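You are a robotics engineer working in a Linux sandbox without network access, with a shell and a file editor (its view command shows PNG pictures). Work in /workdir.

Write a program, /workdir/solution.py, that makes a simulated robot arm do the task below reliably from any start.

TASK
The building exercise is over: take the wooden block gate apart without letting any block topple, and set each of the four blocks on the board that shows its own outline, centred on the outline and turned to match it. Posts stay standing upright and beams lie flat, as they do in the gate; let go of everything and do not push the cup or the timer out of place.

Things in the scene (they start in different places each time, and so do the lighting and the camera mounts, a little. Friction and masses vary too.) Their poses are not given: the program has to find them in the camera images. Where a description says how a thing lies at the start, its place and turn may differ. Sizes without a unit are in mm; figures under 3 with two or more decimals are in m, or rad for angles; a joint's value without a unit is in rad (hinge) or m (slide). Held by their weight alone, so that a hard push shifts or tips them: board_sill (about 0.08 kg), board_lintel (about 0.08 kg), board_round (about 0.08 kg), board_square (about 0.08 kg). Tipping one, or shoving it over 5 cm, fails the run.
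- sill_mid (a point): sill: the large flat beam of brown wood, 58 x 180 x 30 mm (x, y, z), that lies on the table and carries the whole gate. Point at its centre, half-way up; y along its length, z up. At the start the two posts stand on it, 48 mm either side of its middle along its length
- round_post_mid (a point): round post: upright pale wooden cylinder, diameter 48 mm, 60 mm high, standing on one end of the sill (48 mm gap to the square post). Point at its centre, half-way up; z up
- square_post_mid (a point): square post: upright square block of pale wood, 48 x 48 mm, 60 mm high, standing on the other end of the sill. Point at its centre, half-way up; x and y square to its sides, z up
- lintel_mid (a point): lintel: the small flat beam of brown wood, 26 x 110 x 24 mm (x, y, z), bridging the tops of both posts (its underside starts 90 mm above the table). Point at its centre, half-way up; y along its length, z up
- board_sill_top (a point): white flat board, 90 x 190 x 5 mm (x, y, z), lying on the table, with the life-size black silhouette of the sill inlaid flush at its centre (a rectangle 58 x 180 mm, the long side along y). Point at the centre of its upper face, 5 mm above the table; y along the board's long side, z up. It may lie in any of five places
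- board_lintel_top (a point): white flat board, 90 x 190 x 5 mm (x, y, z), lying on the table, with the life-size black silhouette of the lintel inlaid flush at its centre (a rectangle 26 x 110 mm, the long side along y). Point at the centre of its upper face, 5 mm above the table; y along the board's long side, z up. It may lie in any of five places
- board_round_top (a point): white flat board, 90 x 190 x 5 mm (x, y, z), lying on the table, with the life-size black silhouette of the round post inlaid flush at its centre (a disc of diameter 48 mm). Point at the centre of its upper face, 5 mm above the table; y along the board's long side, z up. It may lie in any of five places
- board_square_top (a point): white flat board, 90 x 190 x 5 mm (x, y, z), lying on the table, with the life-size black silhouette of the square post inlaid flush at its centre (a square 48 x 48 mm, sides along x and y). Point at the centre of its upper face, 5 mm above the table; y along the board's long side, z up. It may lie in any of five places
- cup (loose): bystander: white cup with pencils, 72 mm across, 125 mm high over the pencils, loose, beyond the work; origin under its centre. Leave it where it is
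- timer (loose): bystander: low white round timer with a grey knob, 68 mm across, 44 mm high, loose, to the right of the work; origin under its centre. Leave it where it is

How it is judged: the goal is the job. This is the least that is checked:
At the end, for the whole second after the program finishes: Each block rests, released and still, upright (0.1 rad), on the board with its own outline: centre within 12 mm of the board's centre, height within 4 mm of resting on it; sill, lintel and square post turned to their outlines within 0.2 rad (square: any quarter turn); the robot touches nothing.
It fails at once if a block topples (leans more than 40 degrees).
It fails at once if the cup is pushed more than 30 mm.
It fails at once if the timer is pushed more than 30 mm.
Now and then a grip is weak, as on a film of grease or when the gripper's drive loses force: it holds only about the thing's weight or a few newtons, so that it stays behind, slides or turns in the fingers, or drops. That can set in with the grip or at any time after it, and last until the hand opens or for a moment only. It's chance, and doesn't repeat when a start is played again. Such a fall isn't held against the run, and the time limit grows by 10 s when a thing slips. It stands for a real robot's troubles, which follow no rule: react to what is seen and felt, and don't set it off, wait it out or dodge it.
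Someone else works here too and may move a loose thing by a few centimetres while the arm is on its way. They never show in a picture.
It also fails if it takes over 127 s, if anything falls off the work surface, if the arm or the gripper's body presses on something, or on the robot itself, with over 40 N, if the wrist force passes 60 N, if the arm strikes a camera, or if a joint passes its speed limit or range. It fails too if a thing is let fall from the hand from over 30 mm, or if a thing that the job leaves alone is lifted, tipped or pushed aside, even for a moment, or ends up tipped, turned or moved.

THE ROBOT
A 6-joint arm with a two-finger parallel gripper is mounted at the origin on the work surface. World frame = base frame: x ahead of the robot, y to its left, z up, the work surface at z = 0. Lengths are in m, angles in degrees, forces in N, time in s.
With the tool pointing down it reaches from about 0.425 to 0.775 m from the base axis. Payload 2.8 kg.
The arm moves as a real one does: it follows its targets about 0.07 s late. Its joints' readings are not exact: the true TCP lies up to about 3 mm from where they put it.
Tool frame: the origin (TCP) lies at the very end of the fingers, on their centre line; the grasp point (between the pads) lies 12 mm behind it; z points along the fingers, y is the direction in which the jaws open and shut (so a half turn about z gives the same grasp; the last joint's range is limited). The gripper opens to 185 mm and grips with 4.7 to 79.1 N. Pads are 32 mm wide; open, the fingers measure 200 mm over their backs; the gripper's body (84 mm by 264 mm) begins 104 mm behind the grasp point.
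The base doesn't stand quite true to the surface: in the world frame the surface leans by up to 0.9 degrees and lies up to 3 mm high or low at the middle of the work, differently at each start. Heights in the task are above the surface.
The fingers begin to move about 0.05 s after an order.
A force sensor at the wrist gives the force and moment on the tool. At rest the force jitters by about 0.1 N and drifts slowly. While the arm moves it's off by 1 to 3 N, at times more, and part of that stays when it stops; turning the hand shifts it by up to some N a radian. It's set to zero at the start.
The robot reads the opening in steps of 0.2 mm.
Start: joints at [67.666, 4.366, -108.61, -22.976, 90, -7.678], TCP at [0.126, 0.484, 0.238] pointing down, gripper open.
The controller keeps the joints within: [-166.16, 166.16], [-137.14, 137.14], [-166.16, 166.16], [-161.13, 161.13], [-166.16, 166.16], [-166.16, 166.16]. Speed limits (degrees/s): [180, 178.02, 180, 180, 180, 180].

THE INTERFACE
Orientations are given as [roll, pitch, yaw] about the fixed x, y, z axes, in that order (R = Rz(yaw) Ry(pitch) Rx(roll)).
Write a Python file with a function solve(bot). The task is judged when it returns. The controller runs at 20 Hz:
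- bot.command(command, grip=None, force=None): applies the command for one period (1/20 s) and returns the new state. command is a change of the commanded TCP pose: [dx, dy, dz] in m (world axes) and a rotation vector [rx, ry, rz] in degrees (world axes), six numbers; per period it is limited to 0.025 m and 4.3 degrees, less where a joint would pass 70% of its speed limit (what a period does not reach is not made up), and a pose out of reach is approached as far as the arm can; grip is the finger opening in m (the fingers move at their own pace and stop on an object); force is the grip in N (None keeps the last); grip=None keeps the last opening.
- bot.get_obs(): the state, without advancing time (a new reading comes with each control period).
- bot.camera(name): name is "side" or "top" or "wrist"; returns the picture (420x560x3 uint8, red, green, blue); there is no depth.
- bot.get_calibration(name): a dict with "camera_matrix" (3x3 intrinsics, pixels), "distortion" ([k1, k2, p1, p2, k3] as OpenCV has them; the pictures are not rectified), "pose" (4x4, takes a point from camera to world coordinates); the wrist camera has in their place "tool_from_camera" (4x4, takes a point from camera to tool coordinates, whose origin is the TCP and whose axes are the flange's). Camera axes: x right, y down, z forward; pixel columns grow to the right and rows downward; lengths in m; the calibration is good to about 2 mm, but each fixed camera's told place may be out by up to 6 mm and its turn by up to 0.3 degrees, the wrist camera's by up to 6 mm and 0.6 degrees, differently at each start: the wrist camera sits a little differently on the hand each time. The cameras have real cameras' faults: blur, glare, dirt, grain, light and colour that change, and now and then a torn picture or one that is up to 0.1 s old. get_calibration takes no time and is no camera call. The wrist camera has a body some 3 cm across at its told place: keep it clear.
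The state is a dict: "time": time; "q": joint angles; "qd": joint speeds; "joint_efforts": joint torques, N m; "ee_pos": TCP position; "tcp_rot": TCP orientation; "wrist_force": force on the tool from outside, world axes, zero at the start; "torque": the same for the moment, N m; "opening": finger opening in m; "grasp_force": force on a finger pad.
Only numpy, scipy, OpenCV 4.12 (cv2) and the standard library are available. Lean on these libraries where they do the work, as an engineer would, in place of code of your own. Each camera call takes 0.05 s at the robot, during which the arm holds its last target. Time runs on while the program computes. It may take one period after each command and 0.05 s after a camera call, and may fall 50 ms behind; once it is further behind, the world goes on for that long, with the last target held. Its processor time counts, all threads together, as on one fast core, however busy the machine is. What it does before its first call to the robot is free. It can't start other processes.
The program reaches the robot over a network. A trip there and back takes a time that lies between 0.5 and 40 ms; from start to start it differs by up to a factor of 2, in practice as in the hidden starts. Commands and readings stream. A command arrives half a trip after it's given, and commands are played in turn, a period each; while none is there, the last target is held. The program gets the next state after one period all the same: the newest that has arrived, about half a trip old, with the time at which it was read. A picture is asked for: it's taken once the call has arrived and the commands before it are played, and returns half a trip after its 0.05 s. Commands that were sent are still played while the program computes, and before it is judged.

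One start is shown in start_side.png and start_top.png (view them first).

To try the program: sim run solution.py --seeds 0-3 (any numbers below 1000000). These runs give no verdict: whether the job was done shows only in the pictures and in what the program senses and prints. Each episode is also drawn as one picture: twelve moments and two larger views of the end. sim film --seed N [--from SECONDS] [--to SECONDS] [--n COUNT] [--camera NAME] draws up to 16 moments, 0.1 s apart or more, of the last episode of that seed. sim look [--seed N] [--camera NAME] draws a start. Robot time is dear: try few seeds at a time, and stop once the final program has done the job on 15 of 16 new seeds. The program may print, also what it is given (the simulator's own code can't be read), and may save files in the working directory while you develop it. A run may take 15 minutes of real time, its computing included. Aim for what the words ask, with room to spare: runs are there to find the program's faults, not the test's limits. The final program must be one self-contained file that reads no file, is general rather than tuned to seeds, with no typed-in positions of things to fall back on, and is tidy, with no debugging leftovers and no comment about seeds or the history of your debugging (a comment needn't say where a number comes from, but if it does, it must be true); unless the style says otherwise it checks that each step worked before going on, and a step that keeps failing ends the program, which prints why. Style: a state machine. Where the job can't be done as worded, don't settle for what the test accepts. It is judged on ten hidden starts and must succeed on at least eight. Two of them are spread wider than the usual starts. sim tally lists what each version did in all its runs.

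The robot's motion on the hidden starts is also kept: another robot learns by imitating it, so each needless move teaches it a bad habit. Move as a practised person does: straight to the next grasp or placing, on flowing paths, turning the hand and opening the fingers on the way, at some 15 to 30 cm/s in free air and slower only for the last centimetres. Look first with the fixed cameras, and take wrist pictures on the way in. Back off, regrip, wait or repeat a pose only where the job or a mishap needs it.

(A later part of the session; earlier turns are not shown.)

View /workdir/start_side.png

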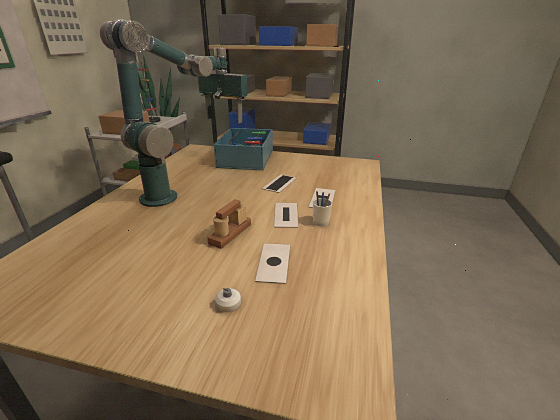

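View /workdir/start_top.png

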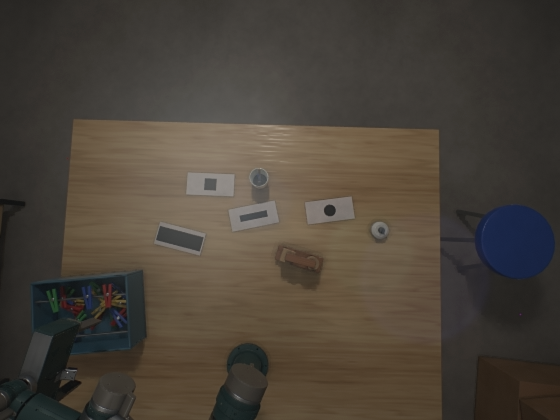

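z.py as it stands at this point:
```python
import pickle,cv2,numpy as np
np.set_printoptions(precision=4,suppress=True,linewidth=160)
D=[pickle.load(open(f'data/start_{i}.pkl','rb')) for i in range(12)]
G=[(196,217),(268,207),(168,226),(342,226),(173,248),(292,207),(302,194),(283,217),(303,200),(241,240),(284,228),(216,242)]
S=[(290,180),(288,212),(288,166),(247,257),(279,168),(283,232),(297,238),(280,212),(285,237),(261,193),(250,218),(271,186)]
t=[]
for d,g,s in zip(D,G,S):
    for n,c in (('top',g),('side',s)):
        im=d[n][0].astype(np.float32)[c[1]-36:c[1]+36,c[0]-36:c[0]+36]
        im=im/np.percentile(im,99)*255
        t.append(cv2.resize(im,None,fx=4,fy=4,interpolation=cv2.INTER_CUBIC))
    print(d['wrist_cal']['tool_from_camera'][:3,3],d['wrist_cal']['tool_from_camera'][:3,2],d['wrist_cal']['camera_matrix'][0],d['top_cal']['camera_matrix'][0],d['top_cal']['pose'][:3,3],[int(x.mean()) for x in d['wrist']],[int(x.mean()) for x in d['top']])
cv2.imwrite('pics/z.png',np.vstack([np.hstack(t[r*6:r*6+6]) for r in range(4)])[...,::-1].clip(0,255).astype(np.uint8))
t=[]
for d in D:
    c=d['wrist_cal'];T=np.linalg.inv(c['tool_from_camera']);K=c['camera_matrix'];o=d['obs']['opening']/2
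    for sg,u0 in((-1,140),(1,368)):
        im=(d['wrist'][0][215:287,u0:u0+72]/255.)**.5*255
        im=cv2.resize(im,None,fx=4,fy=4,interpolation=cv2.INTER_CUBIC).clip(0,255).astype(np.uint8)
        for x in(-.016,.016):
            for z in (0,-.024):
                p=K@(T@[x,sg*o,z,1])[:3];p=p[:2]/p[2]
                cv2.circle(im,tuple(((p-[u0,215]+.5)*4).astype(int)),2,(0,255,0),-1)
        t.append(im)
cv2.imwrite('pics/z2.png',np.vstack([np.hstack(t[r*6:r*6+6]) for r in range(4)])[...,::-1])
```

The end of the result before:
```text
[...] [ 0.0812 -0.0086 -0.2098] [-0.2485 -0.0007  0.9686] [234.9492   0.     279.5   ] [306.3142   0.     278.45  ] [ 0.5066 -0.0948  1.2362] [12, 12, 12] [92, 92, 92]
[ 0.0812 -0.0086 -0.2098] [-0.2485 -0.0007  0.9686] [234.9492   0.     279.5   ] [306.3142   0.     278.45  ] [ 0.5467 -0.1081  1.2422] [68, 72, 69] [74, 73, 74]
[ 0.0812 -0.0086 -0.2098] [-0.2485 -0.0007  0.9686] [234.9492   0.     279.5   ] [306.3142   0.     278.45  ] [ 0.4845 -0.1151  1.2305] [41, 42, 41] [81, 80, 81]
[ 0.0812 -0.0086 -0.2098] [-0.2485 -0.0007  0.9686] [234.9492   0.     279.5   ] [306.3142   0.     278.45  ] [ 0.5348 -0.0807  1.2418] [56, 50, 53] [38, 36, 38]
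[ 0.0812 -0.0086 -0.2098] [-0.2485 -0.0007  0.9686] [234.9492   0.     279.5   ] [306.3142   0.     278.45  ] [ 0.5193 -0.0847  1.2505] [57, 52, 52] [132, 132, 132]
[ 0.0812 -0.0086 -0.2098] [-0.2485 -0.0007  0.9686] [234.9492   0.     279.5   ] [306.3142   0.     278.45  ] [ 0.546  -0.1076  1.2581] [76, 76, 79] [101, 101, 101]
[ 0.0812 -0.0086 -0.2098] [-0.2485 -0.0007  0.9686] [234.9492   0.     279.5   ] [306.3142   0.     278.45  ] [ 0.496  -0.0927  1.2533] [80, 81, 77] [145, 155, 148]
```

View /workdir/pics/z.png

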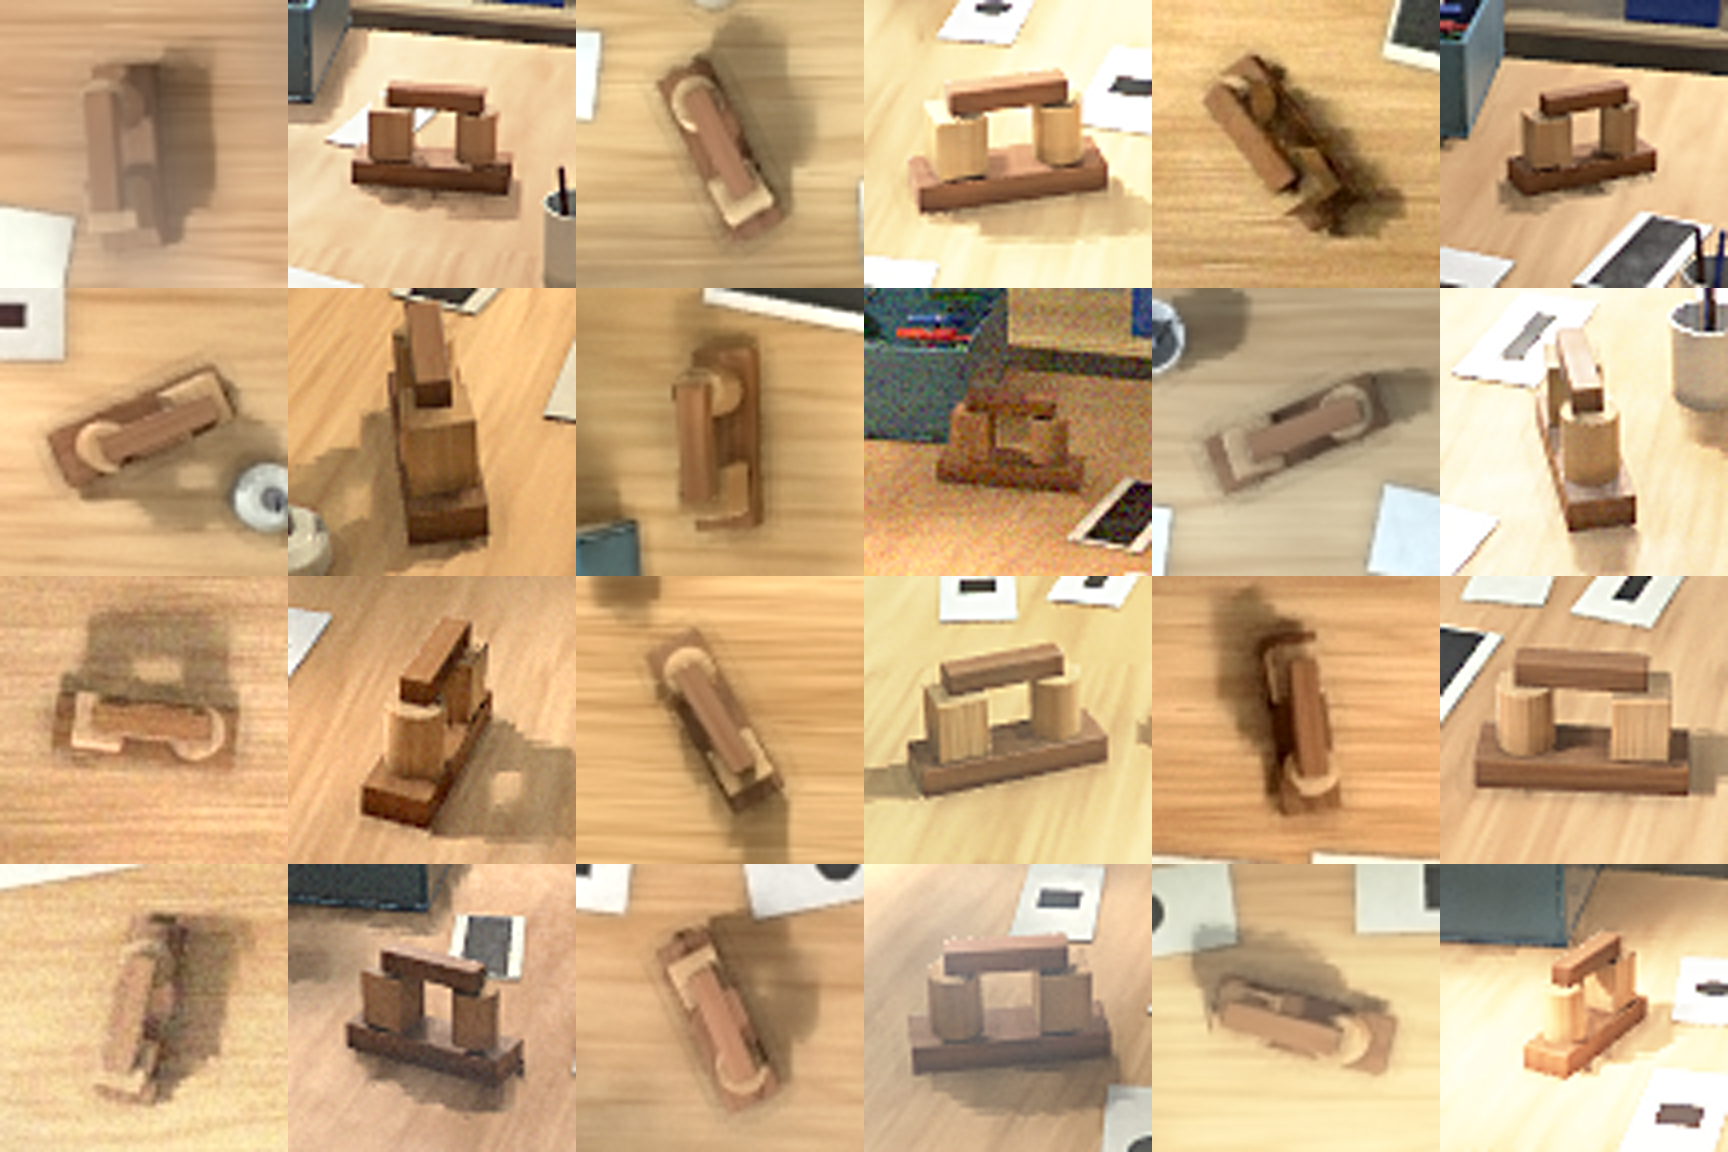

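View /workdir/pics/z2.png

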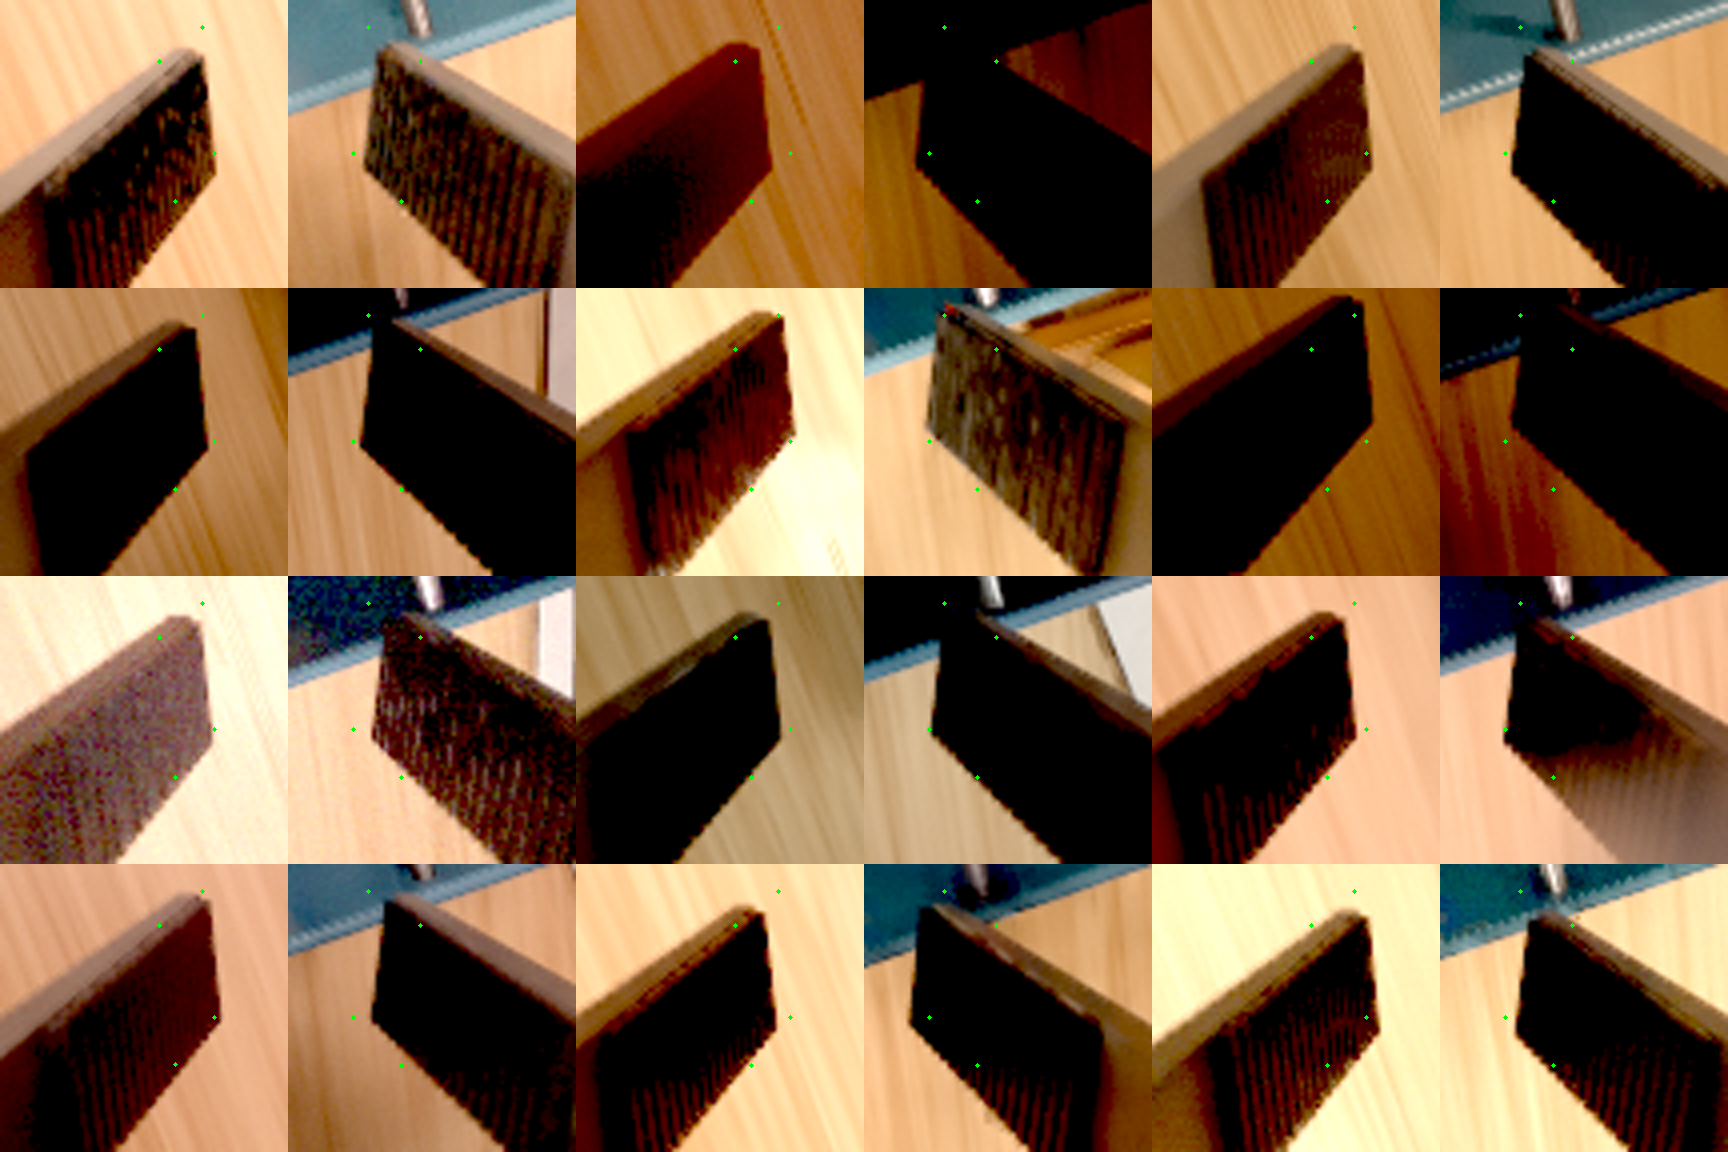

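```bash
cd /workdir; cat > vis.py <<'E'
"""Take the block gate apart and set each block on the board that shows its outline.

Things are found by fitting the edges of their known shapes to the pictures: roughly with
the fixed cameras, then closely with the wrist camera just above each grasp and placing.
A state machine (class Job) runs the work. Lengths are in m and angles in rad.
"""
from dataclasses import dataclass

import cv2
import numpy as np
from scipy import ndimage
from scipy.spatial import ConvexHull
from scipy.spatial.transform import Rotation

cv2.setNumThreads(1)

# ---------------------------------------------------------------------------- geometry

UP = np.array([0.0, 0.0, 1.0])


def make_pose(xyz=(0, 0, 0), rotvec=(0, 0, 0)):
    pose = np.eye(4)
    pose[:3, :3] = cv2.Rodrigues(np.array(rotvec, float))[0]
    pose[:3, 3] = xyz
    return pose


def transform(pose, points):
    return points @ pose[:3, :3].T + pose[:3, 3]


def motion_about(pivot, shift, rotvec):
    """The rigid motion that turns about a pivot and then shifts."""
    return make_pose(pivot + shift, rotvec) @ make_pose(-pivot)


def wrap(angle, period=2 * np.pi):
    return (angle + period / 2) % period - period / 2


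def spread(length, step):
    """Evenly spaced samples of a centred span, short of its ends."""
    count = max(1, round(length / step))
    return ((np.arange(count) + 0.5) / count - 0.5) * length


class Shape:
    """A box or an upright cylinder about its centre, with samples of its edges.

    A sample is a point, the edge's direction and the normals of the two faces that meet there.
    """
    STEP = 0.006

    def __init__(self, size, is_round=False, inlay=None):
        self.size = np.array(size, float)
        self.half = self.size / 2
        self.is_round = is_round
        self.inlay = inlay
        self.symmetry = np.pi / 2 if size[0] == size[1] else np.pi
        samples = [(p + side * self.half[2] * UP, np.cross(UP, n), n, side * UP)
                   for p, n in self.outline() for side in (1, -1)]
        if inlay:
            samples += [(p + self.half[2] * UP, np.cross(UP, n), UP, -UP) for p, n in inlay.outline()]
        elif not is_round:
            samples += [((sx * self.half[0], sy * self.half[1], z), UP, (sx, 0, 0), (0, sy, 0))
                        for sx in (1, -1) for sy in (1, -1) for z in spread(size[2], 2 * self.STEP)]
        self.samples = np.array(samples, float)
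        turns = np.linspace(0, 2 * np.pi, 12 if is_round else 4, endpoint=False)
        self.normals = np.vstack([np.c_[np.cos(turns), np.sin(turns), 0 * turns], UP, -UP])
        self.offsets = np.linalg.norm(self.normals * self.half, axis=1)

    def outline(self):
        """(point, outward normal) pairs round the horizontal section through the centre."""
        if self.is_round:
            turns = spread(2 * np.pi, self.STEP / self.half[0])
            return [(n * self.half[0], n) for n in np.c_[np.cos(turns), np.sin(turns), 0 * turns]]
        axes = np.eye(3)
        return [(side * self.half[i] * axes[i] + s * axes[1 - i], side * axes[i])
                for i in (0, 1) for side in (1, -1) for s in spread(self.size[1 - i], self.STEP)]


@dataclass(frozen=True, eq=False)
class Thing:
    shape: Shape
    pose: np.ndarray

    @property
    def centre(self):
        return self.pose[:3, 3]

    @property
    def yaw(self):
        return np.arctan2(-self.pose[0, 1], self.pose[1, 1])

    @property
    def lean(self):
        return np.arccos(min(1.0, abs(self.pose[2, 2])))

    @property
    def half_height(self):
        rise = np.abs(self.pose[2, :3]) * self.shape.half
        return rise[2] + (np.hypot(*rise[:2]) if self.shape.is_round else rise[:2].sum())

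    @property
    def top(self):
        return self.centre[2] + self.half_height

    def moved(self, motion):
        return Thing(self.shape, motion @ self.pose)

    def local(self, points):
        return (points - self.centre) @ self.pose[:3, :3]

    def edges(self, eye):
        """Points and directions of the edges that face the eye."""
        shape, eye = self.shape, self.local(eye)
        points, along = shape.samples[:, 0], shape.samples[:, 1]
        facing = (np.einsum("nfk,nk->nf", shape.samples[:, 2:], eye - points) > 0).sum(axis=1)
        seen = facing == 1 if shape.inlay else facing > 0
        points, along = points[seen], along[seen]
        radius, distance = shape.half[0], np.hypot(*eye[:2])
        if shape.is_round and distance > 2 * radius:
            turns = np.arctan2(eye[1], eye[0]) + np.array([1, -1]) * np.arccos(radius / distance)
            flanks = [(radius * np.cos(a), radius * np.sin(a), z)
                      for a in turns for z in spread(shape.size[2], 2 * shape.STEP)]
            points, along = np.vstack([points, flanks]), np.vstack([along, [UP] * len(flanks)])
        return transform(self.pose, points), along @ self.pose[:3, :3].T

    def hides(self, points, eye, margin=0.0015):
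        """Which of the points this thing, grown sideways by a margin, hides from the eye."""
        normals = self.shape.normals
        offsets = self.shape.offsets + np.where(normals[:, 2] == 0, margin, -margin)
        start = self.local(points) @ normals.T
        rate = self.local(eye) @ normals.T - start + 1e-12
        crossing = (offsets - start) / rate
        return np.where(rate < 0, crossing, 0).max(axis=1) < np.where(rate > 0, crossing, 1).min(axis=1)


BLOCKS = {  # in the order in which they come off the gate
    "lintel": Shape((0.026, 0.110, 0.024)),
    "round post": Shape((0.048, 0.048, 0.060), is_round=True),
    "square post": Shape((0.048, 0.048, 0.060)),
    "sill": Shape((0.058, 0.180, 0.030)),
}
POSTS = ("round post", "square post")
GATE = {name: Thing(BLOCKS[name], make_pose(centre)) for name, centre in {
    "lintel": (0, 0, 0.102), "round post": (0, 0.048, 0.060),
    "square post": (0, -0.048, 0.060), "sill": (0, 0, 0.015)}.items()}
BOARDS = {name: Shape((0.090, 0.190, 0.005), inlay=shape) for name, shape in BLOCKS.items()}
FINGER = Shape((0.034, 0.012, 0.118))
HAND_BODY = Shape((0.090, 0.264, 0.045))
BODY_SETBACK = 0.116  # from the finger tips to the gripper's body
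PAD_HALF_WIDTH = 0.016


def standing(shape, x=0.0, y=0.0, floor=0.0):
    return Thing(shape, make_pose((x, y, floor + shape.half[2])))


def hand_parts(tool, opening):
    """The two fingers and the gripper's body."""
    fingers = [Thing(FINGER, tool @ make_pose((0, side * (opening / 2 + FINGER.half[1]), -BODY_SETBACK / 2)))
               for side in (1, -1)]
    return fingers + [Thing(HAND_BODY, tool @ make_pose((0, 0, -BODY_SETBACK - HAND_BODY.half[2])))]


# ------------------------------------------------------------------------------ vision

def gradients(image):
    smooth = cv2.GaussianBlur(image, (3, 3), 0.6)
    return [cv2.Scharr(smooth, cv2.CV_32F, dx, 1 - dx, scale=1 / 32) for dx in (1, 0)]


def edge_field(image, dark):
    """Per pixel, a complex number: twice the angle of the edge's normal, and a strength of 0 to 1.

    Also returns the contrast (relative change per pixel) that stands out from grain and noise.
    """
    gx, gy = gradients(cv2.log(image + dark))
    xx, yy, xy = (cv2.transform(a * b, np.ones((1, 3))) for a, b in ((gx, gx), (gy, gy), (gx, gy)))
    energy = xx + yy
    contrast = 0.015 + 2.0 * float(np.sqrt(np.median(energy[::4, ::4])))
    scale = 1 / (energy + contrast ** 2)
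    return cv2.merge([(xx - yy) * scale, 2 * xy * scale]), contrast


class View:
    """An undistorted picture with the pose of the camera that took it."""

    def __init__(self, image, matrix, pose, blockers=()):
        self.image = image.astype(np.float32)
        self.matrix = matrix
        self.blockers = list(blockers)
        self.set_pose(pose)
        self.dark = 3.0 + 0.2 * float(self.image[::4, ::4].mean())
        self.gx, self.gy = gradients(self.image)
        field, self.contrast = edge_field(self.image, self.dark)
        self.field = cv2.GaussianBlur(field, (0, 0), 0.8).view(np.complex64)[..., 0]
        self.field[[0, -1]] = self.field[:, [0, -1]] = 0

    def set_pose(self, pose):
        self.eye = pose[:3, 3]
        self.projection = self.matrix @ np.linalg.inv(pose)[:3]

    def project(self, points):
        rays = transform(self.projection, points)
        return rays[:, :2] / np.maximum(rays[:, 2:], 0.01)

    def pixels_and_normals(self, points, along):
        pixels = self.project(points)
        step = self.project(points + 1e-4 * along) - pixels
        return pixels, step[:, ::-1] * (1, -1) / (np.linalg.norm(step, axis=1, keepdims=True) + 1e-12)

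    def visible_edges(self, things, others=()):
        """Edge points of the things that are in the picture and hidden by nothing."""
        found = [thing.edges(self.eye) for thing in things]
        points, along = (np.vstack(part) for part in zip(*found))
        owner = np.repeat(np.arange(len(things)), [len(p) for p, _ in found])
        pixels = self.project(points)
        seen = ((pixels > 4) & (pixels < np.array(self.field.shape[::-1]) - 5)).all(axis=1)
        for index, solid in enumerate([*things, *others, *self.blockers]):
            seen &= (owner == index) | ~solid.hides(points, self.eye)
        return points[seen], along[seen]

    def shift_scores(self, points, along, shifts):
        """How well the edges match the picture after each of the shifts."""
        _, normals = self.pixels_and_normals(points, along)
        rays = transform(self.projection, points).astype(np.float32)
        moves = (shifts @ self.projection[:, :3].T).astype(np.float32)
        u, v, w = (moves[:, k, None] + rays[:, k] for k in range(3))
        rows, columns = self.field.shape
        index = (v / w + 0.5).clip(0, rows - 1).astype(np.int32) * columns
        index += (u / w + 0.5).clip(0, columns - 1).astype(np.int32)
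        wanted = ((normals[:, 0] - 1j * normals[:, 1]) ** 2).astype(np.complex64)
        return (self.field.take(index) @ wanted).real / (len(points) + 3)

    def match(self, points, along, reach):
        """Look across each edge point for the picture's edge: its normal, offset (px) and weight."""
        pixels, normals = self.pixels_and_normals(points, along)
        steps = np.arange(-reach - 1, reach + 1.01, 0.5)
        where = (pixels[:, None] + steps[:, None] * normals[:, None]).astype(np.float32)
        gx, gy, level = (cv2.remap(m, where, None, cv2.INTER_CUBIC) for m in (self.gx, self.gy, self.image))
        level = np.abs(level).mean(axis=1, keepdims=True) + self.dark
        nx, ny = normals.T[:, :, None, None]
        across = np.linalg.norm((gx * nx + gy * ny) / level, axis=2)
        aslant = np.linalg.norm((gx * ny - gy * nx) / level, axis=2)
        before, here, after = across[:, :-2], across[:, 1:-1], across[:, 2:]
        strength = ((here >= before) & (here > after)) * (here - aslant[:, 1:-1]).clip(0)
        weights = strength ** 2 / (strength ** 2 + (0.7 * self.contrast) ** 2)
        merit = weights * strength ** 0.25 * np.exp(-0.5 * (steps[1:-1] / reach) ** 2)
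        best = np.arange(len(points)), merit.argmax(axis=1)
        bend = np.minimum(before[best] - 2 * here[best] + after[best], -1e-9)
        offsets = steps[1:-1][best[1]] + (0.25 * (before[best] - after[best]) / bend).clip(-0.5, 0.5)
        return normals, offsets, weights[best]

    def support(self, points, along):
        """The share of the edges that the picture bears out, in the direction where it is least."""
        if len(points) < 8:
            return 0.0
        normals, offsets, weights = self.match(points, along, 2)
        weights = weights * np.exp(-0.5 * offsets ** 2)
        turns = np.linspace(0, np.pi, 12, endpoint=False)
        share = (normals @ [np.cos(turns), np.sin(turns)]) ** 2
        return float((weights @ share / (share.sum(axis=0) + 1)).min())

    def align(self, points, along, frame, slack, reaches=(4, 3, 2, 1.5)):
        """The small rigid motion that lays the edge points on the picture's edges.

        slack holds the expected size of the motion along and about the three axes of frame.
        """
        motion, state = np.eye(4), np.zeros(6)
        if len(points) < 8:
            return motion
        axes, pivot, slack = frame[:3, :3], frame[:3, 3], np.asarray(slack, float)
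        for reach in reaches:
            now = transform(motion, points)
            normals, offsets, weights = self.match(now, along @ motion[:3, :3].T, reach)
            depth = transform(self.projection, now)[:, 2:]
            lines = np.c_[normals, -(normals * self.project(now)).sum(axis=1)]
            rate = lines @ self.projection[:, :3] / depth
            jacobian = np.c_[rate @ axes, np.cross(now - transform(motion, pivot), rate) @ axes] * slack
            change = np.zeros(6)
            for _ in range(3):
                miss = (offsets - jacobian @ change) / (0.3 * reach)
                trust = np.sqrt(weights / (1 + miss ** 2))
                change = np.linalg.lstsq(np.vstack([jacobian * trust[:, None], np.eye(6)]),
                                         np.r_[offsets * trust, -state], rcond=None)[0]
            state += change
            motion = motion_about(pivot, axes @ (state * slack)[:3], axes @ (state * slack)[3:])
        return motion


def move_all(things, motion):
    return [thing.moved(motion) for thing in things]


def refine(view, things, others, slack, axes=None):
    """Fit a rigid group of things closely. Returns the picture's support and the motion."""
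    frame = np.eye(4) if axes is None else axes.copy()
    frame[:3, 3] = np.mean([thing.centre for thing in things], axis=0)
    motion = view.align(*view.visible_edges(things, others), frame, slack)
    return view.support(*view.visible_edges(move_all(things, motion), others)), motion


def best_peaks(scores, count, size):
    peaks = np.argwhere(scores == ndimage.maximum_filter(scores, size))
    return peaks[np.argsort(-scores[tuple(peaks.T)])[:count]]


def locate(view, things, others, reach, step, turns, rise=0.0, tries=3):
    """Search for a rigid group within reach of where it is thought to be, at each of the turns.

    rise is the doubt about its height. Returns the picture's support and the motion.
    """
    points, along = view.visible_edges(things, others)
    if len(points) < 8:
        return 0.0, np.eye(4)
    thin = slice(None, None, 1 + len(points) // 90)
    pivot = np.mean([thing.centre for thing in things], axis=0)
    line = step * np.arange(-round(reach / step), round(reach / step) + 1)
    shifts = np.stack(np.meshgrid(line, line, [0.0], indexing="ij"), axis=-1)[:, :, 0]
    scores = []
    for turn in turns:
        motion = motion_about(pivot, 0, turn * UP)
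        scores.append(view.shift_scores(transform(motion, points[thin]), along[thin] @ motion[:3, :3].T,
                                        shifts.reshape(-1, 3)).reshape(shifts.shape[:2]))
    scores, fits = np.array(scores), []
    for k, i, j in best_peaks(scores, tries, 3):
        if fits and scores[k, i, j] < 0.7 * scores.max():
            break
        rough = motion_about(pivot, shifts[i, j], turns[k] * UP)
        support, fine = refine(view, move_all(things, rough), others, (0.01, 0.01, rise, 0, 0, 0.1))
        fits.append((support, fine @ rough))
    return max(fits, key=lambda fit: fit[0])


class TableMap:
    """The top camera's picture laid out on level planes, for searching the whole work area."""
    CELL = 0.004
    CORNER = np.array([0.20, -0.72])
    CELLS = (190, 350)
    PATCH = 29

    def __init__(self, view):
        self.view = view
        self.layers = {}

    def layer(self, height):
        if height not in self.layers:
            plane = np.array([[0, self.CELL, self.CORNER[0]], [self.CELL, 0, self.CORNER[1]],
                              [0, 0, height], [0, 0, 1]])
            flat = cv2.warpPerspective(self.view.image, self.view.projection @ plane, self.CELLS[::-1],
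                                       flags=cv2.INTER_LINEAR | cv2.WARP_INVERSE_MAP)
            field = edge_field(flat, self.view.dark)[0]
            self.layers[height] = field - cv2.GaussianBlur(field, (0, 0), 4)
        return self.layers[height]

    def propose(self, things, turns, count):
        """The likeliest poses of a group that is given standing at the origin, best first."""
        above = View(np.zeros((16, 16, 3)), np.array([[1, 0, 8], [0, 1, 8], [0, 0, 1]]),
                     make_pose((0, 0, 100), (np.pi, 0, 0)))
        points, along = above.visible_edges(things)
        heights = points[:, 2].round(3)
        places, directions = points[:, 0] + 1j * points[:, 1], along[:, 0] + 1j * along[:, 1]
        scores = 0
        for height in np.unique(heights):
            level, maps = heights == height, []
            for spin in np.exp(1j * np.asarray(turns)):
                cells = (places[level] * spin / self.CELL).round() + self.PATCH * (1 + 1j)
                patch = np.zeros((2 * self.PATCH + 1,) * 2 + (1,), np.complex64)
                np.add.at(patch, (cells.real.astype(int), cells.imag.astype(int), 0),
                          np.conj(directions[level] * spin) ** 2)
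                maps.append(cv2.matchTemplate(self.layer(height), patch.view(np.float32), cv2.TM_CCORR))
            scores = scores + np.array(maps)
        return [make_pose((*(self.CORNER + (cell + self.PATCH) * self.CELL), 0),
                          turns[scores[:, cell[0], cell[1]].argmax()] * UP)
                for cell in best_peaks(scores.max(axis=0), count, 7)]
E
cat > dev.py <<'E'
import pickle,cv2,numpy as np,time
np.set_printoptions(precision=4,suppress=True,linewidth=170)
def draw(view,things,others=(),half=40,size=320,centre=None):
    p,a=view.visible_edges(things,others); uv=view.project(p)
    c=view.project(np.mean([t.centre for t in things],axis=0)[None])[0] if centre is None else np.array(centre)
    s=size/(2*half); M=np.array([[s,0,size/2-s*c[0]],[0,s,size/2-s*c[1]]])
    im=cv2.warpAffine(view.image,M,(size,size),flags=cv2.INTER_CUBIC).clip(0)
    im=((im/max(1,np.percentile(im,99)))**.7*255).clip(0,255).astype(np.uint8)
    for q in uv@M[:,:2].T+M[:,2]: cv2.circle(im,(int(round(q[0])),int(round(q[1]))),1,(0,255,0),-1)
    return im
def label(im,s):
    cv2.putText(im,s,(3,14),0,.45,(0,0,0),3);cv2.putText(im,s,(3,14),0,.45,(255,255,255),1);return im
def mont(t,n,f):
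    t=t+[np.zeros_like(t[0])]*(-len(t)%n)
    cv2.imwrite(f,np.vstack([np.hstack(t[r:r+n]) for r in range(0,len(t),n)])[...,::-1])
E
cat > t1.py <<'E'
from vis import *; from dev import *
def fv(d,n,k=2):
    c=d[n+'_cal']; im=np.mean(d[n][:k],axis=0).astype(np.float32)
    return View(cv2.undistort(im,c['camera_matrix'],c['distortion']),c['camera_matrix'],c['pose'])
T=[]
for s in range(12):
    d=pickle.load(open(f'data/start_{s}.pkl','rb'))
    t0=time.process_time()
    top,side=fv(d,'top'),fv(d,'side'); tm=TableMap(top); t1=time.process_time()
    print('seed',s,top.contrast,side.contrast)
    for n,sh in BOARDS.items():
        b=standing(sh); r=[]
        for P in tm.propose([b],np.radians(np.arange(-90,90,6)),5):
            q,m=refine(top,[b.moved(P)],[],(.01,.01,0,0,0,.1)); t=b.moved(m@P)
            r.append('%.2f (%.3f %.3f %4.0f)'%(q,*t.centre[:2],np.degrees(t.yaw)))
        print('  %-12s'%n,*r)
    t2=time.process_time()
    g=list(GATE.values()); r=[]
    for P in tm.propose(g,np.radians(np.arange(0,360,6)),5):
        q,m=locate(top,move_all(g,P),[],.008,.002,np.radians([-4,0,4]),tries=1); gg=move_all(g,m@P)
        q2,m2=locate(side,gg,[],.024,.003,np.radians([-4,0,4]),tries=1)
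        r.append((q+q2,q,q2,gg,m2))
    print('  gate',*['%.2f %.2f (%.3f %.3f %4.0f)'%(x[1],x[2],*x[3][0].centre[:2],np.degrees(x[3][0].yaw)) for x in r], t1-t0,t2-t1,time.process_time()-t2)
    x=max(r,key=lambda x:x[0]); T+=[draw(top,x[3],half=34,size=280),draw(side,move_all(x[3],x[4]),half=36,size=280)]
mont(T,6,'pics/z.png')
E
OPENBLAS_NUM_THREADS=1 python3 t1.py
```

View /workdir/pics/z.png

```text
seed 0 0.043395330533385276 0.038712195456027984
  lintel       0.91 (0.478 -0.114  -14) 0.63 (0.467 0.398   -9) 0.62 (0.629 -0.195   -2) 0.21 (0.488 -0.076  -14) 0.44 (0.448 -0.107  -14)
  round post   0.91 (0.467 0.398   -9) 0.88 (0.629 -0.195   -2) 0.56 (0.478 -0.360    6) 0.65 (0.478 -0.114  -14) 0.11 (0.486 -0.084  -14)
  square post  0.94 (0.630 -0.195   -2) 0.77 (0.467 0.398   -9) 0.50 (0.478 -0.360    6) 0.60 (0.478 -0.114  -14) 0.27 (0.472 -0.298    6)
  sill         0.76 (0.478 -0.361    6) 0.56 (0.629 -0.195   -2) 0.51 (0.467 0.398   -9) 0.24 (0.482 -0.398    6) 0.23 (0.487 -0.461    5)
  gate 0.47 0.25 (0.478 -0.355    7) 0.20 0.22 (0.488 -0.452 -175) 0.20 0.22 (0.453 0.387  169) 0.47 0.65 (0.557 0.238  -86) 0.13 0.09 (0.536 -0.352    6) 0.06349854300000002 0.757747137 2.904417092
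seed 1 0.048102847635746 0.04035859867930412
  lintel       0.91 (0.520 -0.283    1) 0.64 (0.495 0.358   -1) 0.59 (0.687 0.173   -7) 0.17 (0.521 -0.322    1) 0.20 (0.519 -0.243    2)
  round post   0.89 (0.495 0.358   -1) 0.84 (0.688 0.173   -7) 0.65 (0.520 -0.283    1) 0.11 (0.521 -0.314    1) 0.37 (0.680 0.101   -5)
  square post  0.89 (0.688 0.173   -7) 0.73 (0.495 0.358   -1) 0.60 (0.520 -0.283    1) 0.41 (0.680 0.102   -6) 0.26 (0.493 0.287   -1)
  sill         0.53 (0.688 0.173   -7) 0.52 (0.495 0.359   -1) 0.51 (0.520 -0.283    1) 0.41 (0.680 0.102   -6) 0.22 (0.696 0.240   -7)
  gate 0.68 0.58 (0.596 -0.048  -65) 0.26 0.22 (0.696 0.167  175) 0.42 0.26 (0.537 -0.279    1) 0.41 0.14 (0.505 -0.279    0) 0.13 0.10 (0.503 -0.249    3) 0.03535715499999981 0.7753039209999999 2.6903136720000003
seed 2 0.07875423073768616 0.04189283154904842
  lintel       0.88 (0.531 -0.232  -10) 0.59 (0.697 -0.196    4) 0.22 (0.538 -0.193  -10) 0.18 (0.524 -0.271  -10) 0.61 (0.446 0.019   -9)
  round post   0.89 (0.696 -0.196    4) 0.89 (0.446 0.018   -9) 0.62 (0.531 -0.232  -10) 0.54 (0.638 0.159  -13) 0.11 (0.526 -0.263  -10)
  square post  0.94 (0.446 0.018   -9) 0.75 (0.697 -0.196    4) 0.49 (0.639 0.160  -13) 0.57 (0.531 -0.232  -10) 0.20 (0.652 0.220  -13)
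  sill         0.67 (0.638 0.158  -13) 0.48 (0.697 -0.196    4) 0.54 (0.446 0.019   -9) 0.50 (0.531 -0.232  -10) 0.05 (0.626 0.104  -12)
  gate 0.45 0.26 (0.637 0.157  167) 0.22 0.22 (0.706 -0.191 -177) 0.59 0.69 (0.526 0.350  -52) 0.32 0.20 (0.549 -0.231  -11) 0.18 0.20 (0.553 -0.210  -12) 0.025468899999999906 0.7346305619999995 2.816592239
seed 3 0.051004092544317245 0.0482026407122612
  lintel       0.85 (0.628 -0.158    0) 0.58 (0.595 0.287   13) 0.55 (0.435 0.280   -6) 0.21 (0.628 -0.119    0) 0.20 (0.629 -0.197    1)
  round post   0.83 (0.595 0.286   13) 0.76 (0.435 0.279   -6) 0.58 (0.629 -0.158    0) 0.34 (0.458 -0.017  -10) 0.11 (0.629 -0.127    0)
  square post  0.81 (0.435 0.279   -6) 0.69 (0.595 0.287   13) 0.53 (0.629 -0.158    0) 0.29 (0.458 -0.016  -10) 0.42 (0.508 -0.340   25)
  sill         0.62 (0.457 -0.017  -10) 0.49 (0.435 0.280   -6) 0.47 (0.595 0.288   13) 0.49 (0.629 -0.158    1) 0.39 (0.513 -0.334   25)
  gate 0.28 0.22 (0.458 -0.014  170) 0.71 0.65 (0.519 -0.327   25) 0.33 0.13 (0.614 -0.158    0) 0.20 0.28 (0.606 0.283   13) 0.23 0.28 (0.643 -0.157    1) 0.023367071000000905 0.7635852699999983 2.875753736
seed 4 0.04857602283358574 0.08273265451192856
  lintel       0.90 (0.400 -0.294   -1) 0.63 (0.657 0.021   -4) 0.20 (0.400 -0.334   -1) 0.22 (0.400 -0.254   -1) 0.61 (0.533 -0.178    3)
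  round post   0.92 (0.657 0.021   -4) 0.88 (0.533 -0.178    3) 0.62 (0.400 -0.294   -1) 0.64 (0.598 0.268  -10) 0.12 (0.399 -0.326   -1)
  square post  0.94 (0.533 -0.178    3) 0.77 (0.657 0.021   -4) 0.59 (0.598 0.268  -10) 0.58 (0.400 -0.294   -1) 0.18 (0.588 0.205   -9)
  sill         0.83 (0.598 0.268  -10) 0.52 (0.657 0.021   -4) 0.54 (0.533 -0.178    3) 0.51 (0.400 -0.294   -1) 0.54 (0.385 -0.294   -1)
  gate 0.45 0.24 (0.596 0.262  -10) 0.38 0.19 (0.385 -0.291   -1) 0.41 0.19 (0.416 -0.291   -0) 0.25 0.31 (0.668 0.016   -4) 0.16 0.19 (0.385 -0.264    0) 0.02322776599999976 0.7776847300000007 3.082351856999999
seed 5 0.044457490891218185 0.04497841499745846
  lintel       0.87 (0.486 0.072   -8) 0.62 (0.698 0.160   10) 0.58 (0.475 -0.325  -13) 0.21 (0.481 0.032   -8) 0.22 (0.492 0.111   -8)
  round post   0.93 (0.698 0.160   10) 0.82 (0.475 -0.326  -13) 0.60 (0.486 0.072   -8) 0.41 (0.509 0.378  -13) 0.13 (0.482 0.040   -8)
  square post  0.88 (0.475 -0.326  -13) 0.78 (0.698 0.160   10) 0.38 (0.509 0.378  -13) 0.57 (0.486 0.072   -8) 0.17 (0.524 0.441  -13)
  sill         0.74 (0.509 0.377  -13) 0.52 (0.475 -0.326  -13) 0.50 (0.698 0.160   10) 0.50 (0.486 0.072   -8) 0.02 (0.519 0.418  -13)
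  gate 0.41 0.14 (0.509 0.370  -13) 0.70 0.67 (0.589 -0.155 -158) 0.26 0.30 (0.705 0.157 -169) 0.20 0.07 (0.463 0.046  168) 0.23 0.13 (0.489 -0.325  -12) 0.027788250000000403 0.8281097830000022 3.057840577999997
seed 6 0.0703426444530487 0.05428811848163605
  lintel       0.91 (0.552 0.341   10) 0.62 (0.432 -0.348    8) 0.60 (0.446 -0.069   -2) 0.24 (0.545 0.380   10) 0.22 (0.559 0.301   10)
  round post   0.90 (0.432 -0.348    8) 0.87 (0.446 -0.069   -2) 0.65 (0.552 0.341   10) 0.57 (0.416 0.272   -5) 0.15 (0.546 0.371   10)
  square post  0.93 (0.446 -0.069   -2) 0.75 (0.432 -0.348    8) 0.51 (0.416 0.273   -5) 0.60 (0.552 0.341   10) 0.33 (0.447 0.002   -0)
  sill         0.76 (0.416 0.272   -5) 0.53 (0.446 -0.069   -2) 0.52 (0.432 -0.348    8) 0.51 (0.552 0.341   10) 0.48 (0.655 -0.202   -4)
  gate 0.48 0.28 (0.418 0.266  176) 0.33 0.36 (0.571 0.333 -170) 0.63 0.69 (0.648 -0.199  174) 0.16 0.32 (0.578 0.297 -168) 0.38 0.33 (0.538 0.326 -170) 0.024737224999999086 0.8303061700000001 3.065784280999999
seed 7 0.04568256191909313 0.0402850204706192
  lintel       0.95 (0.580 0.374   -6) 0.63 (0.616 -0.349    2) 0.63 (0.435 0.304   14) 0.23 (0.575 0.334   -6) 0.22 (0.584 0.414   -6)
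  round post   0.90 (0.616 -0.349    2) 0.89 (0.435 0.303   14) 0.68 (0.580 0.374   -6) 0.63 (0.390 -0.347    9) 0.42 (0.549 0.376    0)
  square post  0.94 (0.435 0.303   14) 0.75 (0.616 -0.349    2) 0.63 (0.580 0.374   -6) 0.58 (0.390 -0.347    9) 0.30 (0.419 0.373   14)
  sill         0.84 (0.390 -0.347    9) 0.56 (0.436 0.304   14) 0.50 (0.616 -0.349    2) 0.54 (0.580 0.374   -6) 0.15 (0.393 -0.366    9)
  gate 0.71 0.62 (0.559 -0.092  -59) 0.42 0.24 (0.391 -0.347   10) 0.35 0.27 (0.593 0.358   -7) 0.23 0.27 (0.627 -0.346    1) 0.33 0.24 (0.561 0.362   -7) 0.02965501499999945 0.8280176799999985 2.9268623750000025
seed 8 0.05940315067768097 0.04216277912259102
  lintel       0.91 (0.606 0.145   -7) 0.63 (0.449 -0.323   -2) 0.62 (0.467 0.156    4) 0.21 (0.611 0.185   -7) 0.22 (0.601 0.105   -7)
  round post   0.92 (0.449 -0.323   -2) 0.88 (0.467 0.156    4) 0.65 (0.606 0.145   -7) 0.52 (0.445 -0.098   -4) 0.49 (0.471 0.085    2)
  square post  0.93 (0.467 0.156    4) 0.77 (0.449 -0.323   -2) 0.47 (0.445 -0.098   -4) 0.60 (0.606 0.145   -7) 0.53 (0.471 0.085    2)
  sill         0.66 (0.445 -0.100   -4) 0.55 (0.467 0.156    4) 0.52 (0.449 -0.323   -2) 0.34 (0.443 -0.134   -4) 0.51 (0.606 0.145   -7)
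  gate 0.66 0.77 (0.627 -0.212  100) 0.30 0.12 (0.446 -0.099  176) 0.42 0.25 (0.622 0.139  173) 0.43 0.21 (0.590 0.143  173) 0.19 0.28 (0.621 0.110  177) 0.026012726999997682 0.7696700030000017 2.8410757480000015
seed 9 0.07313897028565407 0.04717139095067978
  lintel       0.90 (0.480 -0.327  -13) 0.59 (0.660 0.156    8) 0.33 (0.471 -0.366  -12) 0.58 (0.641 -0.218    7) 0.20 (0.488 -0.287  -13)
  round post   0.84 (0.660 0.156    8) 0.83 (0.641 -0.219    7) 0.63 (0.480 -0.326  -13) 0.54 (0.462 0.345   12) 0.23 (0.471 -0.366  -12)
  square post  0.87 (0.642 -0.219    7) 0.68 (0.660 0.156    8) 0.59 (0.480 -0.326  -13) 0.48 (0.461 0.345   12) 0.21 (0.471 -0.366  -12)
  sill         0.74 (0.462 0.345   12) 0.51 (0.641 -0.218    7) 0.47 (0.660 0.156    8) 0.48 (0.480 -0.327  -13) 0.55 (0.460 0.350   12)
  gate 0.36 0.39 (0.464 0.333 -168) 0.39 0.16 (0.496 -0.327  -13) 0.46 0.62 (0.481 0.062 -104) 0.20 0.24 (0.672 0.154 -172) 0.16 0.16 (0.504 -0.293  -14) 0.0291414300000028 0.7847053029999955 2.8806641250000027
seed 10 0.047698482275009155 0.04195611864328384
  lintel       0.90 (0.640 0.060   -5) 0.61 (0.649 -0.246   12) 0.60 (0.433 0.177   12) 0.23 (0.637 0.020   -5) 0.22 (0.644 0.099   -5)
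  round post   0.88 (0.649 -0.247   12) 0.84 (0.433 0.177   12) 0.63 (0.640 0.060   -5) 0.50 (0.569 0.358   10) 0.13 (0.638 0.029   -5)
  square post  0.92 (0.433 0.177   12) 0.72 (0.649 -0.246   12) 0.58 (0.640 0.060   -5) 0.42 (0.569 0.358   10) 0.18 (0.561 0.421    8)
  sill         0.79 (0.570 0.357    9) 0.54 (0.433 0.177   12) 0.49 (0.649 -0.246   12) 0.51 (0.640 0.060   -5) 0.50 (0.656 0.058   -5)
  gate 0.37 0.32 (0.572 0.344 -170) 0.32 0.31 (0.657 0.054   -5) 0.59 0.65 (0.481 -0.129  115) 0.18 0.27 (0.656 0.030  177) 0.19 0.30 (0.421 0.170 -169) 0.025111261999995804 0.796789363000002 2.889388003999997
seed 11 0.033603164702653884 0.04524122677743435
  lintel       0.87 (0.577 -0.359    0) 0.60 (0.557 0.333    8) 0.59 (0.584 0.020    2) 0.18 (0.576 -0.319    0) 0.17 (0.577 -0.399    0)
  round post   0.86 (0.584 0.020    1) 0.83 (0.558 0.333    8) 0.61 (0.576 -0.359    0) 0.37 (0.442 -0.218  -10) 0.11 (0.577 -0.389    0)
  square post  0.90 (0.584 0.020    2) 0.68 (0.558 0.333    8) 0.34 (0.442 -0.218  -10) 0.56 (0.576 -0.359    0) 0.39 (0.583 0.139   -1)
  sill         0.64 (0.442 -0.219  -10) 0.52 (0.584 0.020    2) 0.51 (0.558 0.333    9) 0.51 (0.576 -0.359    0) 0.01 (0.434 -0.265  -11)
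  gate 0.47 0.14 (0.445 -0.220  -10) 0.26 0.19 (0.569 0.326    7) 0.38 0.17 (0.594 -0.355    1) 0.15 0.20 (0.594 -0.322   -0) 0.59 0.61 (0.445 0.163  165) 0.0272413849999964 0.8042526580000029 3.0081397849999973
```

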